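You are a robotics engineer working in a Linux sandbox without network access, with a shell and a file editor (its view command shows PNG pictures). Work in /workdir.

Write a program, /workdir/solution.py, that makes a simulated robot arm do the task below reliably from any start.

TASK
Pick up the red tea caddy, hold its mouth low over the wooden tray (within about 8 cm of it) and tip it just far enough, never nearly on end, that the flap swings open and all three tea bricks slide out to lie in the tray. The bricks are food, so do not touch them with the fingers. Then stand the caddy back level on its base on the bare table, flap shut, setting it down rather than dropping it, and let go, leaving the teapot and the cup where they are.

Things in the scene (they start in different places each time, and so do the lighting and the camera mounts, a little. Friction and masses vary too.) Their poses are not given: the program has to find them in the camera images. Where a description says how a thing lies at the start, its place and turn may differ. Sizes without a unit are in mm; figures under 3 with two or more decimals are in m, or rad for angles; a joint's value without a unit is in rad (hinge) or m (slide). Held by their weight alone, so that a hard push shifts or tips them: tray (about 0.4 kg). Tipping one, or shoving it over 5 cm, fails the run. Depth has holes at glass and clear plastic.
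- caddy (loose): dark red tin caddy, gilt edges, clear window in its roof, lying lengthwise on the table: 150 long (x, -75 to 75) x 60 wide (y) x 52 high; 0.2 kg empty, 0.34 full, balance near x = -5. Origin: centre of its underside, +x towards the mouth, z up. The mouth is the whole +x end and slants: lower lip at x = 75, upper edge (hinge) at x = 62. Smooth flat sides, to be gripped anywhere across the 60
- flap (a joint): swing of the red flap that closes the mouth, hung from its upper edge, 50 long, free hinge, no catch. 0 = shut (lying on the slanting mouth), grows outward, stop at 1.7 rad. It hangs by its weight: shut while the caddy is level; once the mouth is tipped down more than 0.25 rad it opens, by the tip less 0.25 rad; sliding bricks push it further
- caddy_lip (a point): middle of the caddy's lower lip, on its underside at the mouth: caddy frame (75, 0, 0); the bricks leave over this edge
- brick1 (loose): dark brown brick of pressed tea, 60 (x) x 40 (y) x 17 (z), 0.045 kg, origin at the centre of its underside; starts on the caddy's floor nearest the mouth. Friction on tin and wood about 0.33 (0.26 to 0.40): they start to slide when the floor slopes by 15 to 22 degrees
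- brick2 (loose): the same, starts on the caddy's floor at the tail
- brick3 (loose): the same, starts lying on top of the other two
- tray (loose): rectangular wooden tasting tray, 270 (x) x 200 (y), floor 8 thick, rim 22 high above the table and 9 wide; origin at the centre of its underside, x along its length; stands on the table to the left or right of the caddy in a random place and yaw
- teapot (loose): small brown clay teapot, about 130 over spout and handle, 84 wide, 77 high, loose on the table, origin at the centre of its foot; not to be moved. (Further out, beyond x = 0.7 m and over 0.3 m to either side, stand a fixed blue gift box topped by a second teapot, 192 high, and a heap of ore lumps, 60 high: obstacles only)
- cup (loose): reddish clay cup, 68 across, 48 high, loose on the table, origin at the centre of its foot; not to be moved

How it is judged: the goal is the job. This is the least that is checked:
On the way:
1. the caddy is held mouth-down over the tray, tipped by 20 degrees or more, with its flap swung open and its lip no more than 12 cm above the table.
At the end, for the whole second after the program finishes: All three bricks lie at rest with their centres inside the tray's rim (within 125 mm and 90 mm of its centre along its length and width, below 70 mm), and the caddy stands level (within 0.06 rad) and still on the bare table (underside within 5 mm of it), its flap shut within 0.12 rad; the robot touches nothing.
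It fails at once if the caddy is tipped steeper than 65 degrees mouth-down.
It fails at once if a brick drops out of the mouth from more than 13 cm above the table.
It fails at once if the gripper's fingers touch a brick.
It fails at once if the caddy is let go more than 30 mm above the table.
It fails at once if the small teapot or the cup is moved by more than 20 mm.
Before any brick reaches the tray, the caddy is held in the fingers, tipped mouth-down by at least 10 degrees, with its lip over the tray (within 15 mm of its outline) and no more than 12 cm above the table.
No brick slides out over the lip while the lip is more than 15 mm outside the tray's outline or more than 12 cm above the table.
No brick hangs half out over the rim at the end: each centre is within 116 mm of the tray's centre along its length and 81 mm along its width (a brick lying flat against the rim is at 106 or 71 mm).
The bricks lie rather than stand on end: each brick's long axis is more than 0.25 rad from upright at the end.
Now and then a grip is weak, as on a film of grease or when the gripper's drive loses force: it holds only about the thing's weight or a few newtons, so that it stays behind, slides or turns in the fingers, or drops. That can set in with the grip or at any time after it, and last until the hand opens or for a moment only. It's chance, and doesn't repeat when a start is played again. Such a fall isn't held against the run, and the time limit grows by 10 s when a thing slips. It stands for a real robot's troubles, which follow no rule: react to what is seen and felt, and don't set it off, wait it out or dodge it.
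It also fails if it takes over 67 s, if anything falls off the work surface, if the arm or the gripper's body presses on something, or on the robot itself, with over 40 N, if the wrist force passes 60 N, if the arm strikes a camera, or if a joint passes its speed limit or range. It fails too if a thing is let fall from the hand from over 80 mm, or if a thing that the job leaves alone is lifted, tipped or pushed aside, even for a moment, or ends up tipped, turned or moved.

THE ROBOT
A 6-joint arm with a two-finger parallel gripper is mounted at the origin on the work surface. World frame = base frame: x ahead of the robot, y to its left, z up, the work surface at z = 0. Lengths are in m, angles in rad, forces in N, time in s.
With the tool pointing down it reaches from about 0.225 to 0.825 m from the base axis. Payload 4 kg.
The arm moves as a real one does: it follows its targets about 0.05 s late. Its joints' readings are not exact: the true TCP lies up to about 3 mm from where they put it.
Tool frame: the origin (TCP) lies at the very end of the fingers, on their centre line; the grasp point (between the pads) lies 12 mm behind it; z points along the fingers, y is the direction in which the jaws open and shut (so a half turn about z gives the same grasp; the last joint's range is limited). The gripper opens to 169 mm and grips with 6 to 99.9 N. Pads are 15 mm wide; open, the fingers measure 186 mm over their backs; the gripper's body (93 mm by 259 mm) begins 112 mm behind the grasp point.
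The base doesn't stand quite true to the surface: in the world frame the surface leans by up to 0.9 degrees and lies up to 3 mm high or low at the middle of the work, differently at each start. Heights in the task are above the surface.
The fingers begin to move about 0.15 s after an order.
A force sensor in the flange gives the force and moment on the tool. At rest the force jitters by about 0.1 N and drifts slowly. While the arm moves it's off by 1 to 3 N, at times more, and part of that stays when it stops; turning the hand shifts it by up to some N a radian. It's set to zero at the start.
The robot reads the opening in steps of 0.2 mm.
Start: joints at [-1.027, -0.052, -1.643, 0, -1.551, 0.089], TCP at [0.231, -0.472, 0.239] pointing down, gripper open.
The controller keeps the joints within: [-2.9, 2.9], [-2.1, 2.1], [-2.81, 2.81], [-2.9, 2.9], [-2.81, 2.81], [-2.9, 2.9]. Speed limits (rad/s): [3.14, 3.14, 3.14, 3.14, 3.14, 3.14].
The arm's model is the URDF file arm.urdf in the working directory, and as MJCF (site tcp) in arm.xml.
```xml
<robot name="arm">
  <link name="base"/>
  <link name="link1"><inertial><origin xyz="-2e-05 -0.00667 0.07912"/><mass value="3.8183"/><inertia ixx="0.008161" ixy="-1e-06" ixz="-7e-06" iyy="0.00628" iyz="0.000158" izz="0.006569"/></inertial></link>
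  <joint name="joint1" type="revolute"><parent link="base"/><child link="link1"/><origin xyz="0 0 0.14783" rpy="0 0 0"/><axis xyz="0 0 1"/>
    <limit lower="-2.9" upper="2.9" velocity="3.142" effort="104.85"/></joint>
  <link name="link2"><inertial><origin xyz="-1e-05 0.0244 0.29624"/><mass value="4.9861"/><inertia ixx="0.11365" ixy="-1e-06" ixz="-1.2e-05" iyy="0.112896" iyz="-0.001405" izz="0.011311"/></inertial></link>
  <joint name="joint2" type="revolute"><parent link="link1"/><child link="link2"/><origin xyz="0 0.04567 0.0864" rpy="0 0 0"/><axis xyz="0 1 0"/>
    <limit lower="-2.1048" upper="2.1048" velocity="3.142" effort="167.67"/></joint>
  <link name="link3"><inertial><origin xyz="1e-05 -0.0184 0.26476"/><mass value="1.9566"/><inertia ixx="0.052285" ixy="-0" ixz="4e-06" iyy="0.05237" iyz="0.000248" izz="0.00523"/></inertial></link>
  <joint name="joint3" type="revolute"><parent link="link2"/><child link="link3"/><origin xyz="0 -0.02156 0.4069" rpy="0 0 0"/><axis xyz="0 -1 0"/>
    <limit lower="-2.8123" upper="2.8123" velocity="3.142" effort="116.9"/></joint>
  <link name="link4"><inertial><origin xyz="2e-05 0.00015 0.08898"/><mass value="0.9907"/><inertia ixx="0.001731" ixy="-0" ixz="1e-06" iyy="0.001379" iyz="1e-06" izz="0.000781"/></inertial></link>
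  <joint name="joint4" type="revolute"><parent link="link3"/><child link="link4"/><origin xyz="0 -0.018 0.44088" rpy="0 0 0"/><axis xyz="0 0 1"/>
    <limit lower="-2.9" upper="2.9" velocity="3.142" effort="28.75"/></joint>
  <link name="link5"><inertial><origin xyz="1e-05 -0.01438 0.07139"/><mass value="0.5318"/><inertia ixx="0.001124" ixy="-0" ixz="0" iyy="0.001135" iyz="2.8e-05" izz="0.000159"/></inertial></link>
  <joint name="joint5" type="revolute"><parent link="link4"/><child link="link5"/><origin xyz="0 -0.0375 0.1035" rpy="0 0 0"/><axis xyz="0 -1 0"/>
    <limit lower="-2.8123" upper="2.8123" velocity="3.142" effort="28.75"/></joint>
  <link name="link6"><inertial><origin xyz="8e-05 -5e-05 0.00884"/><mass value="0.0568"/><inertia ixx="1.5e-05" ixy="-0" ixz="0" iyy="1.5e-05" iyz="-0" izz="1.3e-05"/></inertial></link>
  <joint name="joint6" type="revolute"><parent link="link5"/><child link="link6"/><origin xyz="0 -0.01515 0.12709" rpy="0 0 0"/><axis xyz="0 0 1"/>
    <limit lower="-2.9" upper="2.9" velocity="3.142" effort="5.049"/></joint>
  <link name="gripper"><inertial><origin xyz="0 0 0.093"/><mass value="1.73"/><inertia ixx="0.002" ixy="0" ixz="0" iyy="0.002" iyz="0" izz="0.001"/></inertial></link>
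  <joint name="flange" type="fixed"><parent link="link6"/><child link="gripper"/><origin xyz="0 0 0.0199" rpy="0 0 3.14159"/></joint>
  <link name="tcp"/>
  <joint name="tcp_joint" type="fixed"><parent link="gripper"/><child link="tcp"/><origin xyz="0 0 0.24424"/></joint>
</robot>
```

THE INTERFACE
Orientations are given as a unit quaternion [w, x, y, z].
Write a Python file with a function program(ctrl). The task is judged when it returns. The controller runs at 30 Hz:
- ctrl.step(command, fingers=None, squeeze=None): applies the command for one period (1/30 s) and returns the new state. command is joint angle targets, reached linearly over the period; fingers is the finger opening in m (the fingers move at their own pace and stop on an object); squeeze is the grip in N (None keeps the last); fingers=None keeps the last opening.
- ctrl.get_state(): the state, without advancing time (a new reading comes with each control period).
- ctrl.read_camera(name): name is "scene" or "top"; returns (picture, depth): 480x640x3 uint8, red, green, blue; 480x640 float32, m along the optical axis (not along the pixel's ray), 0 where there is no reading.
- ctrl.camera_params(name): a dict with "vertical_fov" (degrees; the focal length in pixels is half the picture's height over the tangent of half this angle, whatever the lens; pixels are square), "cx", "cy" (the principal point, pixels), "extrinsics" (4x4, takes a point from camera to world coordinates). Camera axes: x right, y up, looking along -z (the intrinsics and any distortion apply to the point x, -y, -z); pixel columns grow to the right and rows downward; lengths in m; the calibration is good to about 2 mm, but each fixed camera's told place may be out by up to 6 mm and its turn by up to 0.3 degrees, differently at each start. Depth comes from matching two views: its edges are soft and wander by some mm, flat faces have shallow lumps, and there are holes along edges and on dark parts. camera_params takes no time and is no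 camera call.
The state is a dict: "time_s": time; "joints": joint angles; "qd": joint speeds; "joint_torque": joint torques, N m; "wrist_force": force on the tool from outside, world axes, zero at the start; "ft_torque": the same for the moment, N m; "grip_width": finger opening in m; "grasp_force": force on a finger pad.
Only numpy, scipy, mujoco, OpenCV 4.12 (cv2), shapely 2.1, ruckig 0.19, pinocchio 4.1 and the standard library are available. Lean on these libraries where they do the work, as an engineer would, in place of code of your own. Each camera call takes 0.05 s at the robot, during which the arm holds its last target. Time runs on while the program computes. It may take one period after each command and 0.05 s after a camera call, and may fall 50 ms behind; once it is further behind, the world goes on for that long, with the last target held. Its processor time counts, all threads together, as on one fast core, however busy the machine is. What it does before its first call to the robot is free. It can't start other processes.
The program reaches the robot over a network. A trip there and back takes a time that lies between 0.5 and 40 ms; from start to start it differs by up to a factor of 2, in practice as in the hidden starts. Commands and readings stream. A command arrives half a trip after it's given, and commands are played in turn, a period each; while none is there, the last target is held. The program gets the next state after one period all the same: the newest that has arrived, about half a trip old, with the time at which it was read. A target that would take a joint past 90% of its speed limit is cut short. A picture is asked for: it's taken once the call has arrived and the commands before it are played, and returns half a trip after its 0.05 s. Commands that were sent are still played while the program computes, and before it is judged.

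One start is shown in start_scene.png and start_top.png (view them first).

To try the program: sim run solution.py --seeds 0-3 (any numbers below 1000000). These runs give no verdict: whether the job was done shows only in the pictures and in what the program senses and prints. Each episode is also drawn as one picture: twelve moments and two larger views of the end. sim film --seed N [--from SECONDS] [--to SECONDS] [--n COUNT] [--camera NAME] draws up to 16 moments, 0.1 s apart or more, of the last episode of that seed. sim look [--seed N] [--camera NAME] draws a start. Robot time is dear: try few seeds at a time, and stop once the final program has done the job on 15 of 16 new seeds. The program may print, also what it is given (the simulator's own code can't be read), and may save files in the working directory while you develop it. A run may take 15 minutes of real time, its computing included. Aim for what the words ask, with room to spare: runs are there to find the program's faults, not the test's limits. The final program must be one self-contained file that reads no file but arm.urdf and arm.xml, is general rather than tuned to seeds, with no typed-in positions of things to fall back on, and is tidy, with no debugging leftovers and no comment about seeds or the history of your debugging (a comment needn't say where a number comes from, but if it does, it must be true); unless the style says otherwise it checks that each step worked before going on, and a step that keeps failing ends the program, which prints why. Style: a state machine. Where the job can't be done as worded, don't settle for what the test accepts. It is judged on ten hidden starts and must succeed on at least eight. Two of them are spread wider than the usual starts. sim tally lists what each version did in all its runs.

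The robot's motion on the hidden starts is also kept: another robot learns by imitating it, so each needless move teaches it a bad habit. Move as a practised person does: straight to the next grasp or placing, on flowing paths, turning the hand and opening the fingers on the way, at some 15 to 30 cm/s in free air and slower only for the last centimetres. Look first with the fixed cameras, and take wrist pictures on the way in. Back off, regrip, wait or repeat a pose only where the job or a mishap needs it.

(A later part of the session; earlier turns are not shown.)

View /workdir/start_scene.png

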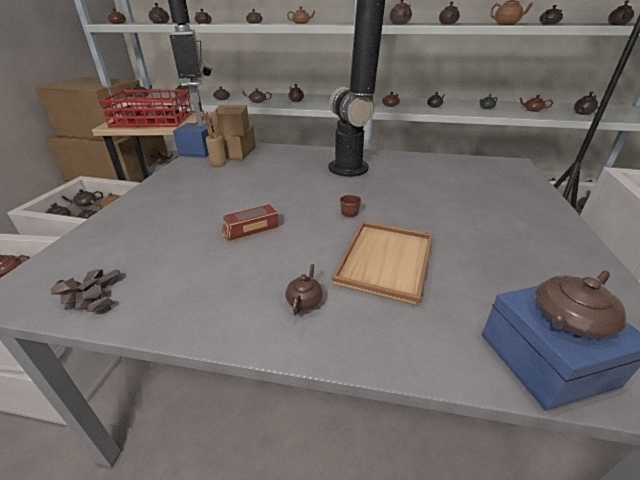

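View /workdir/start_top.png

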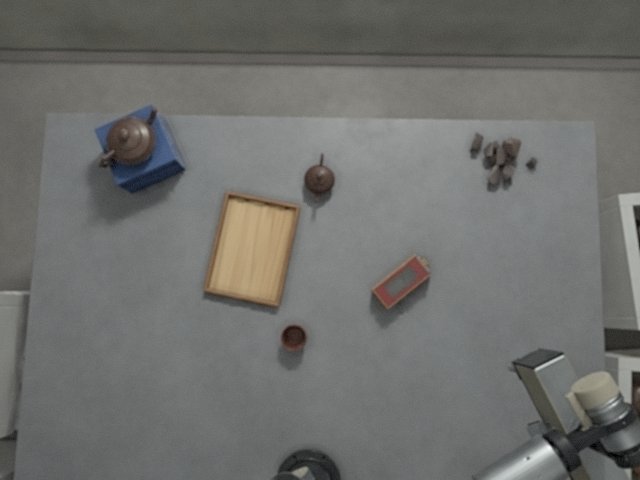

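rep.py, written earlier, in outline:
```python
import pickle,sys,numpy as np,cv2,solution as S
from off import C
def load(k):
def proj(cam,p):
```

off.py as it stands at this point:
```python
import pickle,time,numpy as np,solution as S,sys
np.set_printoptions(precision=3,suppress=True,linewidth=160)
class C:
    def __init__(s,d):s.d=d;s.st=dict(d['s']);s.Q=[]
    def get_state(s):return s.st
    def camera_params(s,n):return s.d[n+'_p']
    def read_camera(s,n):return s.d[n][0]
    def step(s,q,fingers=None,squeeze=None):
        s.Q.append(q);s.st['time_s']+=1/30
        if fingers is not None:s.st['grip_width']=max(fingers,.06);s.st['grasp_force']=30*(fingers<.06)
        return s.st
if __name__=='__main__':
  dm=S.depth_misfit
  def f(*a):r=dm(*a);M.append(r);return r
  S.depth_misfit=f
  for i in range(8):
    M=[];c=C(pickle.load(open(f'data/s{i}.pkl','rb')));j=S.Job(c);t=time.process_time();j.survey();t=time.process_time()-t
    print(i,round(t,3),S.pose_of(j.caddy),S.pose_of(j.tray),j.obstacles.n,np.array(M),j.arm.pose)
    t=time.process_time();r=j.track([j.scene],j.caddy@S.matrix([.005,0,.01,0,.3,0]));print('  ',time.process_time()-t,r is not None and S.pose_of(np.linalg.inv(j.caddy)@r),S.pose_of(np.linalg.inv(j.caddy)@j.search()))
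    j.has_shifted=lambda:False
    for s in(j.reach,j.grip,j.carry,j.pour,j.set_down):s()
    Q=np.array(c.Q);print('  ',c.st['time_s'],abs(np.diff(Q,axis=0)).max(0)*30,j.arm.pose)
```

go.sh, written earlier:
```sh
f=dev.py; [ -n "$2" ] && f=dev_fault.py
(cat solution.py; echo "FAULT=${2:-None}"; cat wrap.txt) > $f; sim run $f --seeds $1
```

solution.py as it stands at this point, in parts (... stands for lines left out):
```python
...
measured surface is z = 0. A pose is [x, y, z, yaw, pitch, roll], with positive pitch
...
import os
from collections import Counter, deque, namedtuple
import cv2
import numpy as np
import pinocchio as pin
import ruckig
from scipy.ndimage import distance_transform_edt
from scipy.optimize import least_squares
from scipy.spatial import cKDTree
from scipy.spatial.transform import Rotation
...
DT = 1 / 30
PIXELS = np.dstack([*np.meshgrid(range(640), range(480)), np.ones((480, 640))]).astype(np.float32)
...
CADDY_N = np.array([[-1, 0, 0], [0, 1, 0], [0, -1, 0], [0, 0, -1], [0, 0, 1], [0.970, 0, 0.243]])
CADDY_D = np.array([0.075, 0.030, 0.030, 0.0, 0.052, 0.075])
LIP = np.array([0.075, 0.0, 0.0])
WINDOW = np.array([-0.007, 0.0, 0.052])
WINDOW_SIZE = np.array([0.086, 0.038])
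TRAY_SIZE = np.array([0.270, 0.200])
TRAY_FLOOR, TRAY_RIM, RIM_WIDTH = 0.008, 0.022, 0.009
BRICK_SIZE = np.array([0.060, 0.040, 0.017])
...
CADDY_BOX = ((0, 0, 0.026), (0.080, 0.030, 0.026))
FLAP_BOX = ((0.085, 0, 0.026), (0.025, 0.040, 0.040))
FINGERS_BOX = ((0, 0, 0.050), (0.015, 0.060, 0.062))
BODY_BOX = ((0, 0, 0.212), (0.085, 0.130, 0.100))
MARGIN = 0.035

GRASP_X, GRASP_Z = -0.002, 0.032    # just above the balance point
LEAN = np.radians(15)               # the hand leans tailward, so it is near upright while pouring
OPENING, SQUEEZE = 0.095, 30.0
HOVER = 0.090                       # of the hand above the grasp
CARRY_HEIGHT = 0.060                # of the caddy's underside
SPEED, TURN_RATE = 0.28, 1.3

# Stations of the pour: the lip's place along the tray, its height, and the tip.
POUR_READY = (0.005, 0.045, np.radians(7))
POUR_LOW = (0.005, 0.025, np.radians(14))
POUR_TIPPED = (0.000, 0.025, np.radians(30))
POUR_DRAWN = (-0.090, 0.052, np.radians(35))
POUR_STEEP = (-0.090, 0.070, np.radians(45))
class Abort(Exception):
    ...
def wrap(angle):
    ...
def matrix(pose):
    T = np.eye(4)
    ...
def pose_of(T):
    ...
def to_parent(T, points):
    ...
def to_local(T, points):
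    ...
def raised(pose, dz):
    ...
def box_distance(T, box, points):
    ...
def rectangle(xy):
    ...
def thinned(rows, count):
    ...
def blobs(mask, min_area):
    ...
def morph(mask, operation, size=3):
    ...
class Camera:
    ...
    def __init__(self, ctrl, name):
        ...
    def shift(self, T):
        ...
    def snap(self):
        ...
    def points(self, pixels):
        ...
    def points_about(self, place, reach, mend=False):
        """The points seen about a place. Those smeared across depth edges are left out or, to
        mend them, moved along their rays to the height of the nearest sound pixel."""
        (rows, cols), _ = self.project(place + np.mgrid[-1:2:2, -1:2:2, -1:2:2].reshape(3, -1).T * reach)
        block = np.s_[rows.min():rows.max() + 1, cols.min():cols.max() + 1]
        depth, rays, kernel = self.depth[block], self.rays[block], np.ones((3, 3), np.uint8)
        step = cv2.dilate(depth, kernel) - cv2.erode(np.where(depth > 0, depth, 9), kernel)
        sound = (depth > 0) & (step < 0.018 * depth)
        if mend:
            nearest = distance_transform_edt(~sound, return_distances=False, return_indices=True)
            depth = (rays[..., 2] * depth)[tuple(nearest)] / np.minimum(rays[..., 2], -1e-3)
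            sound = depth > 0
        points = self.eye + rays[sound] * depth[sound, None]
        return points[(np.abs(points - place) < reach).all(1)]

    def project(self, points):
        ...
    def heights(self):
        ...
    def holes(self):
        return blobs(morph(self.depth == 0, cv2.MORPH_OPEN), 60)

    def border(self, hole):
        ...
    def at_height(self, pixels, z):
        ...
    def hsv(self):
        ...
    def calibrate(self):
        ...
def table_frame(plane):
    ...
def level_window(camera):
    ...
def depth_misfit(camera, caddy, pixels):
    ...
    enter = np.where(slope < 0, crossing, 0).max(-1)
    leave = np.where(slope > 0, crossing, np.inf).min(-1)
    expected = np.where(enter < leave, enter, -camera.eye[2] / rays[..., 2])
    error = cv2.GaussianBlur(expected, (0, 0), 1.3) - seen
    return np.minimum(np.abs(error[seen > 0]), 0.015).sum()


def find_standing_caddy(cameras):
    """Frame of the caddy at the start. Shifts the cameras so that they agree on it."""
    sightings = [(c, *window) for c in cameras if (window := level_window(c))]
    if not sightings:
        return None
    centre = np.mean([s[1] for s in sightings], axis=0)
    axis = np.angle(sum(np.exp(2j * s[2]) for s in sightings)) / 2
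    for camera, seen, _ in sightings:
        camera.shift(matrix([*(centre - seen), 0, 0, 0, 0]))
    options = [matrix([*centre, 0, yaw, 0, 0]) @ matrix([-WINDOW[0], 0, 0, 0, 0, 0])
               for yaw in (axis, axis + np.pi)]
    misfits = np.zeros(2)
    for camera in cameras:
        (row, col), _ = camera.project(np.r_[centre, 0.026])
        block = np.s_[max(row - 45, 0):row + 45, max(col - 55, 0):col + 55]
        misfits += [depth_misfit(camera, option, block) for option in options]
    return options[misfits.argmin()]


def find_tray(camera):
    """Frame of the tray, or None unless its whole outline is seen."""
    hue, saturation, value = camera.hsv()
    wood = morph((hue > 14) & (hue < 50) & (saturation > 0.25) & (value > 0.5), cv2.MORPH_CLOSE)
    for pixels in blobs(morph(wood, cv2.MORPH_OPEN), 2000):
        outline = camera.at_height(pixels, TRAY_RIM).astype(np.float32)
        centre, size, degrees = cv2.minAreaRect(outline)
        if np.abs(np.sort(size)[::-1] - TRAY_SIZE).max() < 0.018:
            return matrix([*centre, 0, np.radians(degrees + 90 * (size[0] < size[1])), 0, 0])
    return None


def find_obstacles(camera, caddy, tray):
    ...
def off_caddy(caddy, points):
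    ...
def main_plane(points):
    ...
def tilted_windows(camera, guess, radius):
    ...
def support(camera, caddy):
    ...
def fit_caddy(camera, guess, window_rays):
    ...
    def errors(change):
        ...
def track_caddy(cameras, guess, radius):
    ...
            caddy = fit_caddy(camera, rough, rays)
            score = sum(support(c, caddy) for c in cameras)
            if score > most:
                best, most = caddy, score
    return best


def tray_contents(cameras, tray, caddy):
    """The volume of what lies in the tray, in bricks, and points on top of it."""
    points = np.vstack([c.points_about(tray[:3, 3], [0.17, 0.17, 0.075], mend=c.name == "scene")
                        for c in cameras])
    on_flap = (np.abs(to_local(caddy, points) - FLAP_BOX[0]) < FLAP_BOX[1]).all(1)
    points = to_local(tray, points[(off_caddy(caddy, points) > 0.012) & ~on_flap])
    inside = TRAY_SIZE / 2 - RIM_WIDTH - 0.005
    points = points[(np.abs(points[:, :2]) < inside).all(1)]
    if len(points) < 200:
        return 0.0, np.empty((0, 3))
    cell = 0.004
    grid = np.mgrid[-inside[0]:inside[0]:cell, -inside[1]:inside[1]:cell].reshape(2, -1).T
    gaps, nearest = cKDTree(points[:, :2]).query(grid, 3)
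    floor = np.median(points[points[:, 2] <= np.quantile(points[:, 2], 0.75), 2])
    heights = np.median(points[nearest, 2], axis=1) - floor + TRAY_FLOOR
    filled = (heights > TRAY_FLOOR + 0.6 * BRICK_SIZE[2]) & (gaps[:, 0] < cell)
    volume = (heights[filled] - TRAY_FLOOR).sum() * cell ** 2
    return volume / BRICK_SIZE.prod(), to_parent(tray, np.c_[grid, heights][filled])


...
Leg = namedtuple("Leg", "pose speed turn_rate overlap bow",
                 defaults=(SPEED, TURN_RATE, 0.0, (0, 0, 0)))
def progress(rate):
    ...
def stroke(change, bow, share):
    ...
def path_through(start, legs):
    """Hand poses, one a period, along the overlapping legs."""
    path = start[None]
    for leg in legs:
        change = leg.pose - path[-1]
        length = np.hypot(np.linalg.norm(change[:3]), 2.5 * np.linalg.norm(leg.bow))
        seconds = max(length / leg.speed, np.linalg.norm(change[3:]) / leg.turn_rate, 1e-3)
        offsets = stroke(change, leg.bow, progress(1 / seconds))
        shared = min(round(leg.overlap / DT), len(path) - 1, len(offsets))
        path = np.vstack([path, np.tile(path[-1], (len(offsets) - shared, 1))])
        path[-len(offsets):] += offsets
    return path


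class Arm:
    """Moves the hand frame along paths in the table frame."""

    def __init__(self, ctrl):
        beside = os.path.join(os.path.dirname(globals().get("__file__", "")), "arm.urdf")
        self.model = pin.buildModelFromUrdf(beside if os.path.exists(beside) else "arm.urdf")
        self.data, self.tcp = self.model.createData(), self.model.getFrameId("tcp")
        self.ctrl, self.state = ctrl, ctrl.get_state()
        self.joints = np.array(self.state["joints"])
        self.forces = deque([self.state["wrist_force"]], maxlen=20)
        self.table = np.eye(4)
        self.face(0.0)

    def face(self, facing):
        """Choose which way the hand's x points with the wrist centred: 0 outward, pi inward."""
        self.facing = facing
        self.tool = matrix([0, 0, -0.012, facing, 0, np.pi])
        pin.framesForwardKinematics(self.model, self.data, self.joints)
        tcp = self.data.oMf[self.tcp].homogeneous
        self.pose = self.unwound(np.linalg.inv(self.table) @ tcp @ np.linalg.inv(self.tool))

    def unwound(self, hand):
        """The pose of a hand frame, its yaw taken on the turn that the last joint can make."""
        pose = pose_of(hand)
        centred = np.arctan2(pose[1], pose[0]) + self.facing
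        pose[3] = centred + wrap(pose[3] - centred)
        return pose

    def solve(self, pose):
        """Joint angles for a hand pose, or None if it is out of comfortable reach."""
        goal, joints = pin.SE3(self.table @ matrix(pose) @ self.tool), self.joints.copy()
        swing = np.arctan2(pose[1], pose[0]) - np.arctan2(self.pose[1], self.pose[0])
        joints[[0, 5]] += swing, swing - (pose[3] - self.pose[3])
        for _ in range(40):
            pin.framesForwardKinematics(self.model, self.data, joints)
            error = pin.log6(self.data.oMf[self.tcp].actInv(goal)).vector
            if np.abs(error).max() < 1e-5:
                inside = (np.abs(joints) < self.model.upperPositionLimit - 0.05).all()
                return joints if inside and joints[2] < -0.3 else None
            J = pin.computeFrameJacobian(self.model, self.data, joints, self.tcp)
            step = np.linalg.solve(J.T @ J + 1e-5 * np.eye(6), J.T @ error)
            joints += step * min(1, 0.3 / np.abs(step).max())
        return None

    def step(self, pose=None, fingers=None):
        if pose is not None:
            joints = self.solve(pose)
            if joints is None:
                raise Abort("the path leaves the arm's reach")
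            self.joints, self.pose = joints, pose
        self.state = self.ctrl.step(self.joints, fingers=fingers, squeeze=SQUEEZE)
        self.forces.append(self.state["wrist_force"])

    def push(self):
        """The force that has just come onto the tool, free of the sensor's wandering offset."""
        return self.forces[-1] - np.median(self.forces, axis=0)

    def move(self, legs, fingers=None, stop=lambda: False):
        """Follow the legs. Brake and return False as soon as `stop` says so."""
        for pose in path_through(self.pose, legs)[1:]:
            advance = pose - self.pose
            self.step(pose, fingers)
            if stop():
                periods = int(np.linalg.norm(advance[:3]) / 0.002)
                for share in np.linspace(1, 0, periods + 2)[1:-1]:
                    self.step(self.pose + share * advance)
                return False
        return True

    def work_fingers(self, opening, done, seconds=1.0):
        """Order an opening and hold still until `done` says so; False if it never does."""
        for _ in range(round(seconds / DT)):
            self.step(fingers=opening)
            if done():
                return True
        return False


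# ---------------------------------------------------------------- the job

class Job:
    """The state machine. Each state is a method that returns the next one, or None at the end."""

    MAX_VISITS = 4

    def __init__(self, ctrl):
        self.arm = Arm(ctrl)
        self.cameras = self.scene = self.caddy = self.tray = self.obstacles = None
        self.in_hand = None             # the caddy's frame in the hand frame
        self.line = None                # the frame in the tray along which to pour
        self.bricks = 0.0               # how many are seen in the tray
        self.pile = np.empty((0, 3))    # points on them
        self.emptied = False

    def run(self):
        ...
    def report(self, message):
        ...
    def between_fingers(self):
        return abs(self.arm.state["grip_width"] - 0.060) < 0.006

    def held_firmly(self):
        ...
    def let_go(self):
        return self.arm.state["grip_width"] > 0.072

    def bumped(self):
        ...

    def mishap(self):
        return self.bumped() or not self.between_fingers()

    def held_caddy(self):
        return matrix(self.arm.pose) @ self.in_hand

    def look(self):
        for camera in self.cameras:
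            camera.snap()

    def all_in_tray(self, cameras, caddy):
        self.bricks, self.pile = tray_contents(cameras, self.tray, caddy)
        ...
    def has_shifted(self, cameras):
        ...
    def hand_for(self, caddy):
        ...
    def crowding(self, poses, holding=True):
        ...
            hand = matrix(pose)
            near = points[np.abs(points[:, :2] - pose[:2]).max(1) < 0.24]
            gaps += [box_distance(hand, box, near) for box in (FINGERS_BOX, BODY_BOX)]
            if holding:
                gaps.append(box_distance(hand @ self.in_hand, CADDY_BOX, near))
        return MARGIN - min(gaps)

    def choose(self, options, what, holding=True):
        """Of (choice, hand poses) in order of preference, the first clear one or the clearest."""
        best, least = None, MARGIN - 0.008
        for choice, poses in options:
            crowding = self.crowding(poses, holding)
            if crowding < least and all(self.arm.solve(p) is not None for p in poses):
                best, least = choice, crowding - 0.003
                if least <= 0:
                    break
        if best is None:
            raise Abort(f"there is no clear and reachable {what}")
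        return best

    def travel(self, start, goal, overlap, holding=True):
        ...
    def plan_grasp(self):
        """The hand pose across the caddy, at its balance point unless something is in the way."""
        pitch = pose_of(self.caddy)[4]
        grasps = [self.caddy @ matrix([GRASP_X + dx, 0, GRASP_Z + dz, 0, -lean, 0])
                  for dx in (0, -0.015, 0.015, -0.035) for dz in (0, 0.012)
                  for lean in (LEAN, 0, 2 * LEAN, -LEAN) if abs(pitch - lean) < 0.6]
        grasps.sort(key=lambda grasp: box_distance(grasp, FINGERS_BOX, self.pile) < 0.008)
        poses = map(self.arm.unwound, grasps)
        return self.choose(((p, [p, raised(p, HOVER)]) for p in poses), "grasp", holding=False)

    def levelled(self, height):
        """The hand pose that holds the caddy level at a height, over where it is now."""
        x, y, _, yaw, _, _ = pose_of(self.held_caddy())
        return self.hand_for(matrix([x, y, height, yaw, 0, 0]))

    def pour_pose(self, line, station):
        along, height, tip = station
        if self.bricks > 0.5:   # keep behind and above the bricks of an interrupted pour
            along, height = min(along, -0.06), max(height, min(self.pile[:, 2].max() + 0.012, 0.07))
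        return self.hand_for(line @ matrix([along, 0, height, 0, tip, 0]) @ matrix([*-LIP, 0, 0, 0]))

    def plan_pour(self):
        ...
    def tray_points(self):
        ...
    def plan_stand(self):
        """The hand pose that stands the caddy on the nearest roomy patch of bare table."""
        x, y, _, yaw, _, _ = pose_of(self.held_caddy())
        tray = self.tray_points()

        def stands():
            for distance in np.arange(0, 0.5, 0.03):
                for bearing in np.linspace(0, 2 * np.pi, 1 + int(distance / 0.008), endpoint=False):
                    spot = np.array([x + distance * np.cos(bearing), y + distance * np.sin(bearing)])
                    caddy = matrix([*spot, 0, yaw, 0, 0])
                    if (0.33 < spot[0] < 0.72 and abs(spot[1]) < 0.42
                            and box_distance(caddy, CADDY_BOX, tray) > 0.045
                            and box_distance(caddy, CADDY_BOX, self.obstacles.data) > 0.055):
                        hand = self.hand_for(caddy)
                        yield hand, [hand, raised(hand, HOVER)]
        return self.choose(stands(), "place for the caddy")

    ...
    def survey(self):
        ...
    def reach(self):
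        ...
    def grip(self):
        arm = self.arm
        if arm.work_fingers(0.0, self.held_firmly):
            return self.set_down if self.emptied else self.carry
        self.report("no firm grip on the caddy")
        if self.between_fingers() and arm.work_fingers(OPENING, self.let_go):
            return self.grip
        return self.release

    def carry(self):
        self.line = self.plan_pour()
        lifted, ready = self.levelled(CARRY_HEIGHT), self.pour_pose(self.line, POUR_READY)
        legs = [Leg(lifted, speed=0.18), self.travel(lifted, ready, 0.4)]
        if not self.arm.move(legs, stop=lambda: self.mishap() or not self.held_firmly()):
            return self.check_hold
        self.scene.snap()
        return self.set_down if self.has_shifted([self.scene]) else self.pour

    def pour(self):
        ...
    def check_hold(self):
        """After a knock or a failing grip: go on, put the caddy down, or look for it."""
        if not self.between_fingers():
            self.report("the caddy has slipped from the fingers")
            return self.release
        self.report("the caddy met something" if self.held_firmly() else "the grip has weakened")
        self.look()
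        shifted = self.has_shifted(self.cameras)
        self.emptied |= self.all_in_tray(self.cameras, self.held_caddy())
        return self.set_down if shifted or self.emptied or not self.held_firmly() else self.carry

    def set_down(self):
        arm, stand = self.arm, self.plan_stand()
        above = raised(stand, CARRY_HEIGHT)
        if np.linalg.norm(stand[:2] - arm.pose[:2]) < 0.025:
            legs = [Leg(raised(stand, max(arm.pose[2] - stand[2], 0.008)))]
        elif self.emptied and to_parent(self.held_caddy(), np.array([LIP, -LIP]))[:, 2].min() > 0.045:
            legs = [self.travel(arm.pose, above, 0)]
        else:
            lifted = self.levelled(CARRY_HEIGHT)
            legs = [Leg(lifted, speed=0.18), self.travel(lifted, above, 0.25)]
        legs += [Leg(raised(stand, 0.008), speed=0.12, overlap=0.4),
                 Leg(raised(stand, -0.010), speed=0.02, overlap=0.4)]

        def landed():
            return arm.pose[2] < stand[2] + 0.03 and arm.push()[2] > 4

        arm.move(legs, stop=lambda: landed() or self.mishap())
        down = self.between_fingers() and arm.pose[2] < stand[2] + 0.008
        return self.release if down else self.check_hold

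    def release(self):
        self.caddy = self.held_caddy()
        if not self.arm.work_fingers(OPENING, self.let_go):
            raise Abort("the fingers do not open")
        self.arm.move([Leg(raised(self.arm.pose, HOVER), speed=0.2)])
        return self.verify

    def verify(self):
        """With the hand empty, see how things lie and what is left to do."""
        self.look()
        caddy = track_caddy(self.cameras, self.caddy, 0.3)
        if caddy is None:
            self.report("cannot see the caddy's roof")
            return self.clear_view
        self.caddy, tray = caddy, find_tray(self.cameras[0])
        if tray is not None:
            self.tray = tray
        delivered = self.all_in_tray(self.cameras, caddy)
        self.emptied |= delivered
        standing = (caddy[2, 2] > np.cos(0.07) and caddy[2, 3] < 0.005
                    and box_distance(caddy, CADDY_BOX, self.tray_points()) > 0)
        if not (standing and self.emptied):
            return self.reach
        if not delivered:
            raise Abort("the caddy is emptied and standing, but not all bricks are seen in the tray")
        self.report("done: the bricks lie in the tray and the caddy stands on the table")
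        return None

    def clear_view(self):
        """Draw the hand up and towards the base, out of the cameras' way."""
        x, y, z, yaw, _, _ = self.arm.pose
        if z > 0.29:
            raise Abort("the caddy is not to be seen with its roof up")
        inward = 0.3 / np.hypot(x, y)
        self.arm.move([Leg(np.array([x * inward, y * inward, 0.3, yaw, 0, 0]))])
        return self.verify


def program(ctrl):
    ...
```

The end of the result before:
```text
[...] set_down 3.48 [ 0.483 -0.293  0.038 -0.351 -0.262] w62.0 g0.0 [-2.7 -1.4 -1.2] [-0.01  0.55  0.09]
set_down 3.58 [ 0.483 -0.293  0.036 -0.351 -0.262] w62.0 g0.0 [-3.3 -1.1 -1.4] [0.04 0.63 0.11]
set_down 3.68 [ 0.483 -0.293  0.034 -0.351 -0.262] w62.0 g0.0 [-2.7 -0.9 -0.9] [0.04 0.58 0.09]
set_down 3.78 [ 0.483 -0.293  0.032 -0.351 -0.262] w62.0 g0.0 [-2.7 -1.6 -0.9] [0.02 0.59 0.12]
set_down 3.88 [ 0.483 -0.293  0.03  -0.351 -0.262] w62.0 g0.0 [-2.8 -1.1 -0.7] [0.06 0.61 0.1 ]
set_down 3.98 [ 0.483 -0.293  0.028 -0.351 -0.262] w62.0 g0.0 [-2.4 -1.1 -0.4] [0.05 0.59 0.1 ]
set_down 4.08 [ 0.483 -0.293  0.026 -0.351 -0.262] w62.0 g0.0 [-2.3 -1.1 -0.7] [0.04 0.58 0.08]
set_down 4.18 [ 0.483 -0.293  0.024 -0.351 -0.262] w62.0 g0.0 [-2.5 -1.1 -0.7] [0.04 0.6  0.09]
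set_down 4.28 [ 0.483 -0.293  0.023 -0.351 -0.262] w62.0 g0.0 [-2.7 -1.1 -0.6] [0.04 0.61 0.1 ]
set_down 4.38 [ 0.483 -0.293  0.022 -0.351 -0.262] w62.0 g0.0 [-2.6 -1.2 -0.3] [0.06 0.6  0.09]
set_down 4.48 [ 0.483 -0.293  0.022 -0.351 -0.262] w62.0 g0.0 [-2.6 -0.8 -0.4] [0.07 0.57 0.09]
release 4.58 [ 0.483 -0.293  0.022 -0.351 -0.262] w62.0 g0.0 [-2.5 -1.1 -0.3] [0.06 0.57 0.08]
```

```bash
cd /workdir; cat ed.py - > e5.py <<'E'
rep("cv2.MORPH_OPEN), 60)","cv2.MORPH_OPEN), 40)")
rep("SPEED, TURN_RATE = ","RIGHTING_ROLL = np.radians(40)      # let go on its edge at this roll, it settles onto its base\nSPEED, TURN_RATE = ")
rep("PIXELS = ","CORNERS = np.mgrid[-1:2:2, -1:2:2, -1:2:2].reshape(3, -1).T\nPIXELS = ")
rep("place + np.mgrid[-1:2:2, -1:2:2, -1:2:2].reshape(3, -1).T * reach","place + CORNERS * reach")
cut("    misfits = np.zeros(2)","def find_tray","    return likeliest(cameras, options, centre)\n\n\n")
rep("def find_standing_caddy",'''def likeliest(cameras, options, place):
    """The one of several caddy frames at a place that explains the depth pictures best."""
    misfits = np.zeros(len(options))
    for camera in cameras:
        (row, col), _ = camera.project(np.r_[place, 0.026])
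        block = np.s_[max(row - 45, 0):row + 45, max(col - 55, 0):col + 55]
        misfits += [depth_misfit(camera, option, block) for option in options]
    return options[misfits.argmin()]


def find_standing_caddy''')
rep("def tray_contents",'''def find_toppled_caddy(cameras, guess, obstacles):
    """The frame of a caddy on its side near a guess, from its outline alone, or None."""
    top = cameras[0]
    height = top.heights()
    for pixels in blobs(morph((height > 0.042) & (height < 0.1), cv2.MORPH_CLOSE), 600):
        points = top.points(pixels)
        centre, _, size = rectangle(points[:, :2])
        if (np.abs(size - [0.143, 0.052]).max() > 0.018
                or np.linalg.norm(centre - guess[:2, 3]) > 0.3
                or obstacles.query(points.mean(0))[0] < 0.02):
            continue
        middle, axes = main_plane(points)
        up, ahead = axes[2] * np.sign(axes[2, 2]), axes[0] * np.sign(axes[0] @ guess[:3, 0])
        face = np.eye(4)
        face[:3] = np.c_[ahead, np.cross(up, ahead), up, middle]
        if middle[2] > 0.055:
            return likeliest(cameras, [face @ matrix([0.003, 0.026 * side, -0.03, 0, 0, side * np.pi / 2])
                                       for side in (1, -1)], centre)
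    return None


def tray_contents''')
rep('''        if caddy is None:
            self.report("cannot see the caddy's roof")''','''        if caddy is None:
            caddy = find_toppled_caddy(self.cameras, self.caddy, self.obstacles)
        if caddy is None:
            self.report("cannot see the caddy")''')
rep("the caddy is not to be seen with its roof up","the caddy is not to be found on its base or its side")
rep('''        self.line = None ''','''        self.side = 0                   # +1 or -1 if it is gripped lying with that y side up
        self.line = None ''')
rep('''["grip_width"] - 0.060) < 0.006''','''["grip_width"] - (0.052 if self.side else 0.060)) < 0.006''')
rep('''["grip_width"] > 0.072''','''["grip_width"] > 0.067''')
rep('''            if crowding < least and all(self.arm.solve(p) is not None for p in poses):''','''            if crowding < least and all(map(self.feasible, poses)):''')
rep('''    def choose(''','''    def feasible(self, pose):
        """Whether the arm reaches a hand pose with the gripper's body clear of table and tray."""
        hand = matrix(pose)
        body = BODY_BOX[0], (0.047, *BODY_BOX[1][1:])
        return (to_parent(hand, body[0] + CORNERS * body[1])[:, 2].min() > 0.012
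                and box_distance(hand, body, self.tray_points()) > 0.012
                and self.arm.solve(pose) is not None)

    def choose(''')
rep('''        body = BODY_BOX[0], (0.047, *BODY_BOX[1][1:])
''','')
rep("body[0] + CORNERS * body[1]","BODY_BOX[0] + CORNERS * BODY_BOX[1]");rep("(hand, body,","(hand, BODY_BOX,")
cut("        pitch = pose_of(self.caddy)[4]","        grasps.sort",'''        pitch, roll = pose_of(self.caddy)[4:]
        self.side = np.sign(roll) if abs(roll) > 0.8 else 0
        if self.side:
            self.report("the caddy lies on its side and has to be rolled back")
            holds = [[GRASP_X + dx, 0.016 * self.side, 0.026, 0, 0, -self.side * np.pi / 2]
                     for dx in (0, -0.02, 0.02)]
        else:
            holds = [[GRASP_X + dx, 0, GRASP_Z + dz, 0, -lean, 0]
                     for dx in (0, -0.015, 0.015, -0.035) for dz in (0, 0.012)
                     for lean in (LEAN, 0, 2 * LEAN, -LEAN) if abs(pitch - lean) < 0.6]
        grasps = [self.caddy @ matrix(hold) for hold in holds]
''')
cut("    def levelled","    def pour_pose",'''    def lift(self):
        """Legs that raise the caddy to carrying height and, once it is free, level its length."""
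        x, y, _, yaw, _, _ = pose_of(self.held_caddy())
        level = self.hand_for(matrix([x, y, CARRY_HEIGHT + 0.03 * abs(self.side),
                                      yaw, 0, self.side * np.pi / 2]))
        level[:2] = self.arm.pose[:2]
        up = raised(self.arm.pose, max(level[2] - self.arm.pose[2], 0))
        return [Leg(up, speed=0.18), Leg(level, overlap=0.35)]

''')
cut("        lifted, ready = ","        if not self.arm.move(legs, stop=lambda",'''        legs = self.lift()
        legs.append(self.travel(legs[-1].pose, self.pour_pose(self.line, POUR_READY), 0.4))
''')
cut("            lifted = self.levelled","        legs += [Leg(raised(stand, 0.008)",'''            legs = self.lift()
            legs.append(self.travel(legs[-1].pose, above, 0.25))
''')
rep("elif self.emptied and to_parent(self.held_caddy(), np.array([LIP, -LIP]))[:, 2].min() > 0.045:","elif self.emptied and self.underside() > 0.042:")
rep('''    def look(self)''','''    def underside(self):
        """The height of the held caddy's lowest corner."""
        return to_parent(self.held_caddy(), CADDY_BOX[0] + CORNERS * CADDY_BOX[1])[:, 2].min()

    def look(self)''')
rep("if np.linalg.norm(stand[:2] - arm.pose[:2]) < 0.025:","if np.linalg.norm(stand[:2] - arm.pose[:2]) < 0.025 and not self.side:")
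rep("return arm.pose[2] < stand[2] + 0.03 and","return np.linalg.norm((arm.pose - stand)[:3]) < 0.025 and")
rep("caddy = matrix([*spot, 0, yaw, 0, 0])","caddy = matrix([*spot, 0.03 * np.sin(abs(roll)), yaw, 0, roll])")
rep("        tray = self.tray_points()\n","        tray, roll = self.tray_points(), self.side * RIGHTING_ROLL\n")
rep("self.set_down if self.emptied else self.carry","self.set_down if self.emptied or self.side else self.carry")
rep('''        self.emptied |= self.all_in_tray(self.cameras, self.held_caddy())
        return self.set_down if shifted or self.emptied or not self.held_firmly() else self.carry''','''        self.emptied |= self.all_in_tray([self.scene], self.held_caddy())
        if self.underside() < 0.005:
            return self.release
        fit_to_pour = self.held_firmly() and not (shifted or self.emptied or self.side)
        return self.carry if fit_to_pour else self.set_down''')
cut("        if not self.arm.work_fingers(OPENING, self.let_go):\n            raise","        return self.verify",'''        if not arm.work_fingers(0.070 if self.side else OPENING, self.let_go):
            raise Abort("the fingers do not open")
        clear, legs = arm.pose.copy(), []
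        if self.side:   # one finger is under the caddy: draw it out lengthwise first
            clear[:3] += 0.05 * matrix(clear)[:3, 2]
            legs.append(Leg(clear, speed=0.06))
        arm.move(legs + [Leg(raised(clear, HOVER), speed=0.2, overlap=0.25)])
''')
rep("        self.caddy = self.held_caddy()\n","        arm, self.caddy = self.arm, self.held_caddy()\n")
rep("MAX_VISITS = 4","MAX_VISITS = 6")
open('solution.py','w').write(s)
E
python e5.py; sh go.sh 6 "('carry',55,4,0.066)"
```

```text
seed 6: ran (27.58 s, 0.12 s of it while the program computed)
  peaks (forces smoothed over 0.04 s; joint_speed as a share of its limit): {'wrist_N': 6.8, 'joint_speed': 0.52}
  printed:
    [survey 0.0] [reach 0.0] [grip 4.2] [carry 4.6]   6.7 s: the grip has weakened
      6.7 s: the held caddy's window is out of sight
    [set_down 6.7]   6.8 s: the caddy has slipped from the fingers
    [release 6.8] [verify 8.3] [reach 8.3]   8.3 s: the caddy lies on its side and has to be rolled back
    [grip 9.8] [set_down 10.2] [release 12.9] [verify 15.3] [reach 15.3] [grip 17.2] [carry 17.6] [pour 19.6]  22.8 s: 3.1 bricks' worth seen in the tray
    [set_down 22.8] [release 24.9] [verify 26.1]  26.1 s: done: the bricks lie in the tray and the caddy stands on the table
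    log 47722
seed 6 drawn, picture: /workdir/pics/film_19_6.png
1 run
```

View /workdir/pics/film_19_6.png

```bash
cd /workdir; cat > tp.py <<'E'
from rep import *
d,j=load('47722f')
for n,name,t,r,pose,ih in d['F'][2:]:
    cam=j.cameras[n=='scene'];cam.rgb,cam.depth=r
    if name=='verify' and n=='scene':
        g=S.matrix(pose)@ih
        for s in(S.track_caddy(j.cameras,g,.3),S.find_toppled_caddy(j.cameras,g,j.obstacles)):print(t,s is not None and S.pose_of(s))
# synthetic on-side caddies rendered into a real depth picture
rng=np.random.default_rng(0);ok=0
for k in range(20):
    d=pickle.load(open('data/s1.pkl','rb'));j=S.Job(C(d));j.survey()
    sd=rng.choice([-1,1]);T=S.matrix([.56,0,.03,rng.uniform(-1.3,1.3),0,sd*np.pi/2])
    for c in j.cameras:
        sl=c.rays@(T[:3,:3]@S.CADDY_N.T);cr=(S.CADDY_D-S.CADDY_N@S.to_local(T,c.eye))/sl
        en=np.where(sl<0,cr,0).max(-1);lv=np.where(sl>0,cr,9).min(-1)
        c.depth=((c.depth+cv2.GaussianBlur(np.where(en<lv,en+c.eye[2]/c.rays[...,2],0),(0,0),1.5))*(c.depth>0)).astype('f4')
    s=S.find_toppled_caddy(j.cameras,T,j.obstacles);print(s is not None and S.pose_of(np.linalg.inv(T)@s))
E
python tp.py
cat > stress.py <<'E'
from off import *
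from scipy.spatial import cKDTree
from collections import Counter
rng=np.random.default_rng(1);R=Counter();d=pickle.load(open('data/s3.pkl','rb'));mx=[]
while sum(R.values())<300:
    c=C(d);j=S.Job(c);j.survey();O=j.obstacles.data;far=O[abs(O[:,1])>.25]*[1,rng.choice([-1,1]),1]
    pot=O[(abs(O[:,1])<.2)&(O[:,0]>.6)];pot=pot-[*pot[:,:2].mean(0),0]
    s=rng.choice([-1,1]);cp=[rng.uniform(.4,.72),s*rng.uniform(.1,.38),0,rng.uniform(-np.pi,np.pi),0,0];tp=[rng.uniform(.44,.74),-s*rng.uniform(.1,.36),0,rng.uniform(-1.6,1.6),0,0]
    O=np.vstack([far,pot+[rng.uniform(.32,.42),rng.uniform(-.07,.07),0],pot+[rng.uniform(.72,.82),rng.uniform(-.07,.07),0]])
    j.caddy,j.tray,j.obstacles=S.matrix(cp),S.matrix(tp),cKDTree(O)
    if S.box_distance(j.caddy,S.CADDY_BOX,np.vstack([O,j.tray_points()]))<.04 or S.box_distance(j.tray,((0,0,0),(.135,.1,.3)),O)<.01:continue
    j.arm.face(np.pi if abs(S.wrap(cp[3]-np.arctan2(cp[1],cp[0])))>2.5 else 0.)
    j.has_shifted=lambda c:False;j.all_in_tray=lambda *a:True;j.report=lambda m:0
    try:
        for st in(j.reach,j.grip,j.carry,j.pour,j.set_down,j.release):st()
        v=abs(np.diff(c.Q,axis=0)).max()*30;mx.append(v);R['ok' if v<2.8 else 'fast']+=1
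    except S.Abort as e:R[st.__name__+str(e)]+=1;print(st.__name__,e,np.array(cp[:4]),np.array(tp[:4]))
print(R,np.quantile(mx,[.5,.9,1]))
E
python stress.py
```

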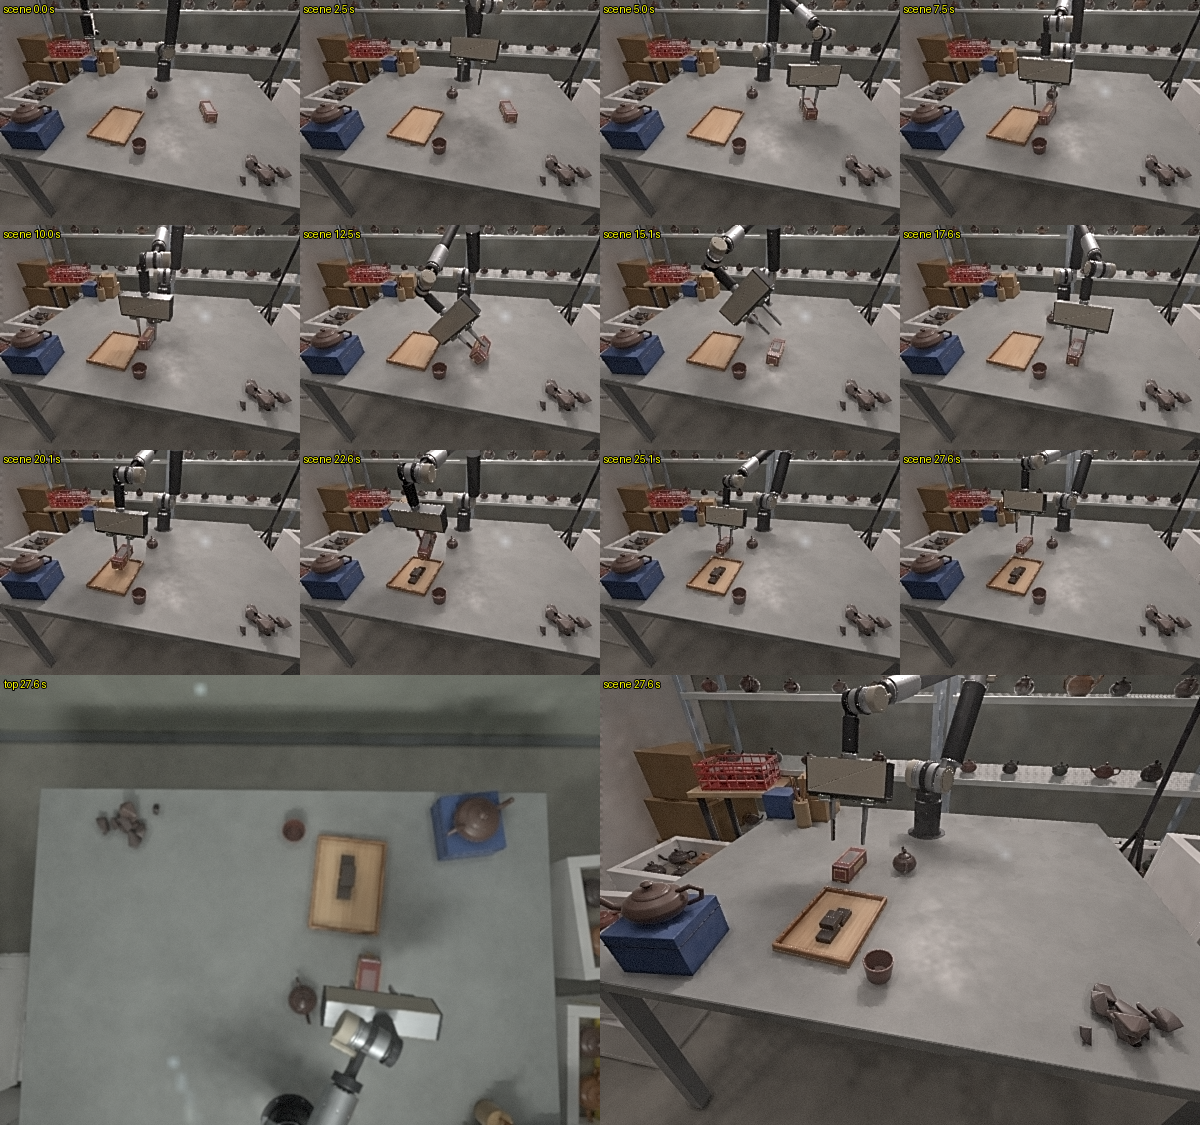

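```text
8.2667 [ 0.573 -0.043  0.028 -0.171  0.002 -1.523]
8.2667 False
15.3 [ 0.653  0.142 -0.    -0.173 -0.005  0.01 ]
15.3 False
26.0833 [ 0.391 -0.216 -0.    -0.128 -0.008 -0.019]
26.0833 False
[ 0.001 -0.001  0.     0.012  0.009 -0.025]
[-0.001  0.002 -0.001 -0.006  0.013  0.081]
[ 0.001  0.001  0.001 -0.002  0.011  0.057]
[ 0.001 -0.001  0.    -0.015  0.012 -0.026]
[-0.001 -0.002  0.001  0.001  0.014 -0.038]
[-0.001  0.    -0.002  0.014  0.01   0.073]
[-0.001 -0.003  0.    -0.017  0.021 -0.059]
[-0.001  0.001 -0.    -0.007  0.002  0.037]
[ 0.002 -0.002 -0.004 -0.004  0.004 -0.104]
[-0.    -0.002  0.    -0.004  0.013 -0.027]
[-0.001 -0.001 -0.001 -0.014  0.027  0.022]
[-0.     0.003  0.002  0.01   0.002  0.084]
[-0.002  0.001  0.     0.018  0.018  0.04 ]
[ 0.001 -0.002 -0.004 -0.008  0.013 -0.111]
[-0.001  0.002  0.001  0.016  0.013  0.047]
[-0.001 -0.001 -0.001  0.01   0.003 -0.046]
[-0.    -0.    -0.001  0.024  0.021 -0.036]
[-0.    -0.003  0.    -0.029  0.017 -0.066]
[ 0.001 -0.002  0.    -0.006  0.012 -0.029]
[ 0.    -0.002 -0.     0.012  0.011 -0.009]
Counter({'ok': 300}) [1.418 1.882 2.459]
```

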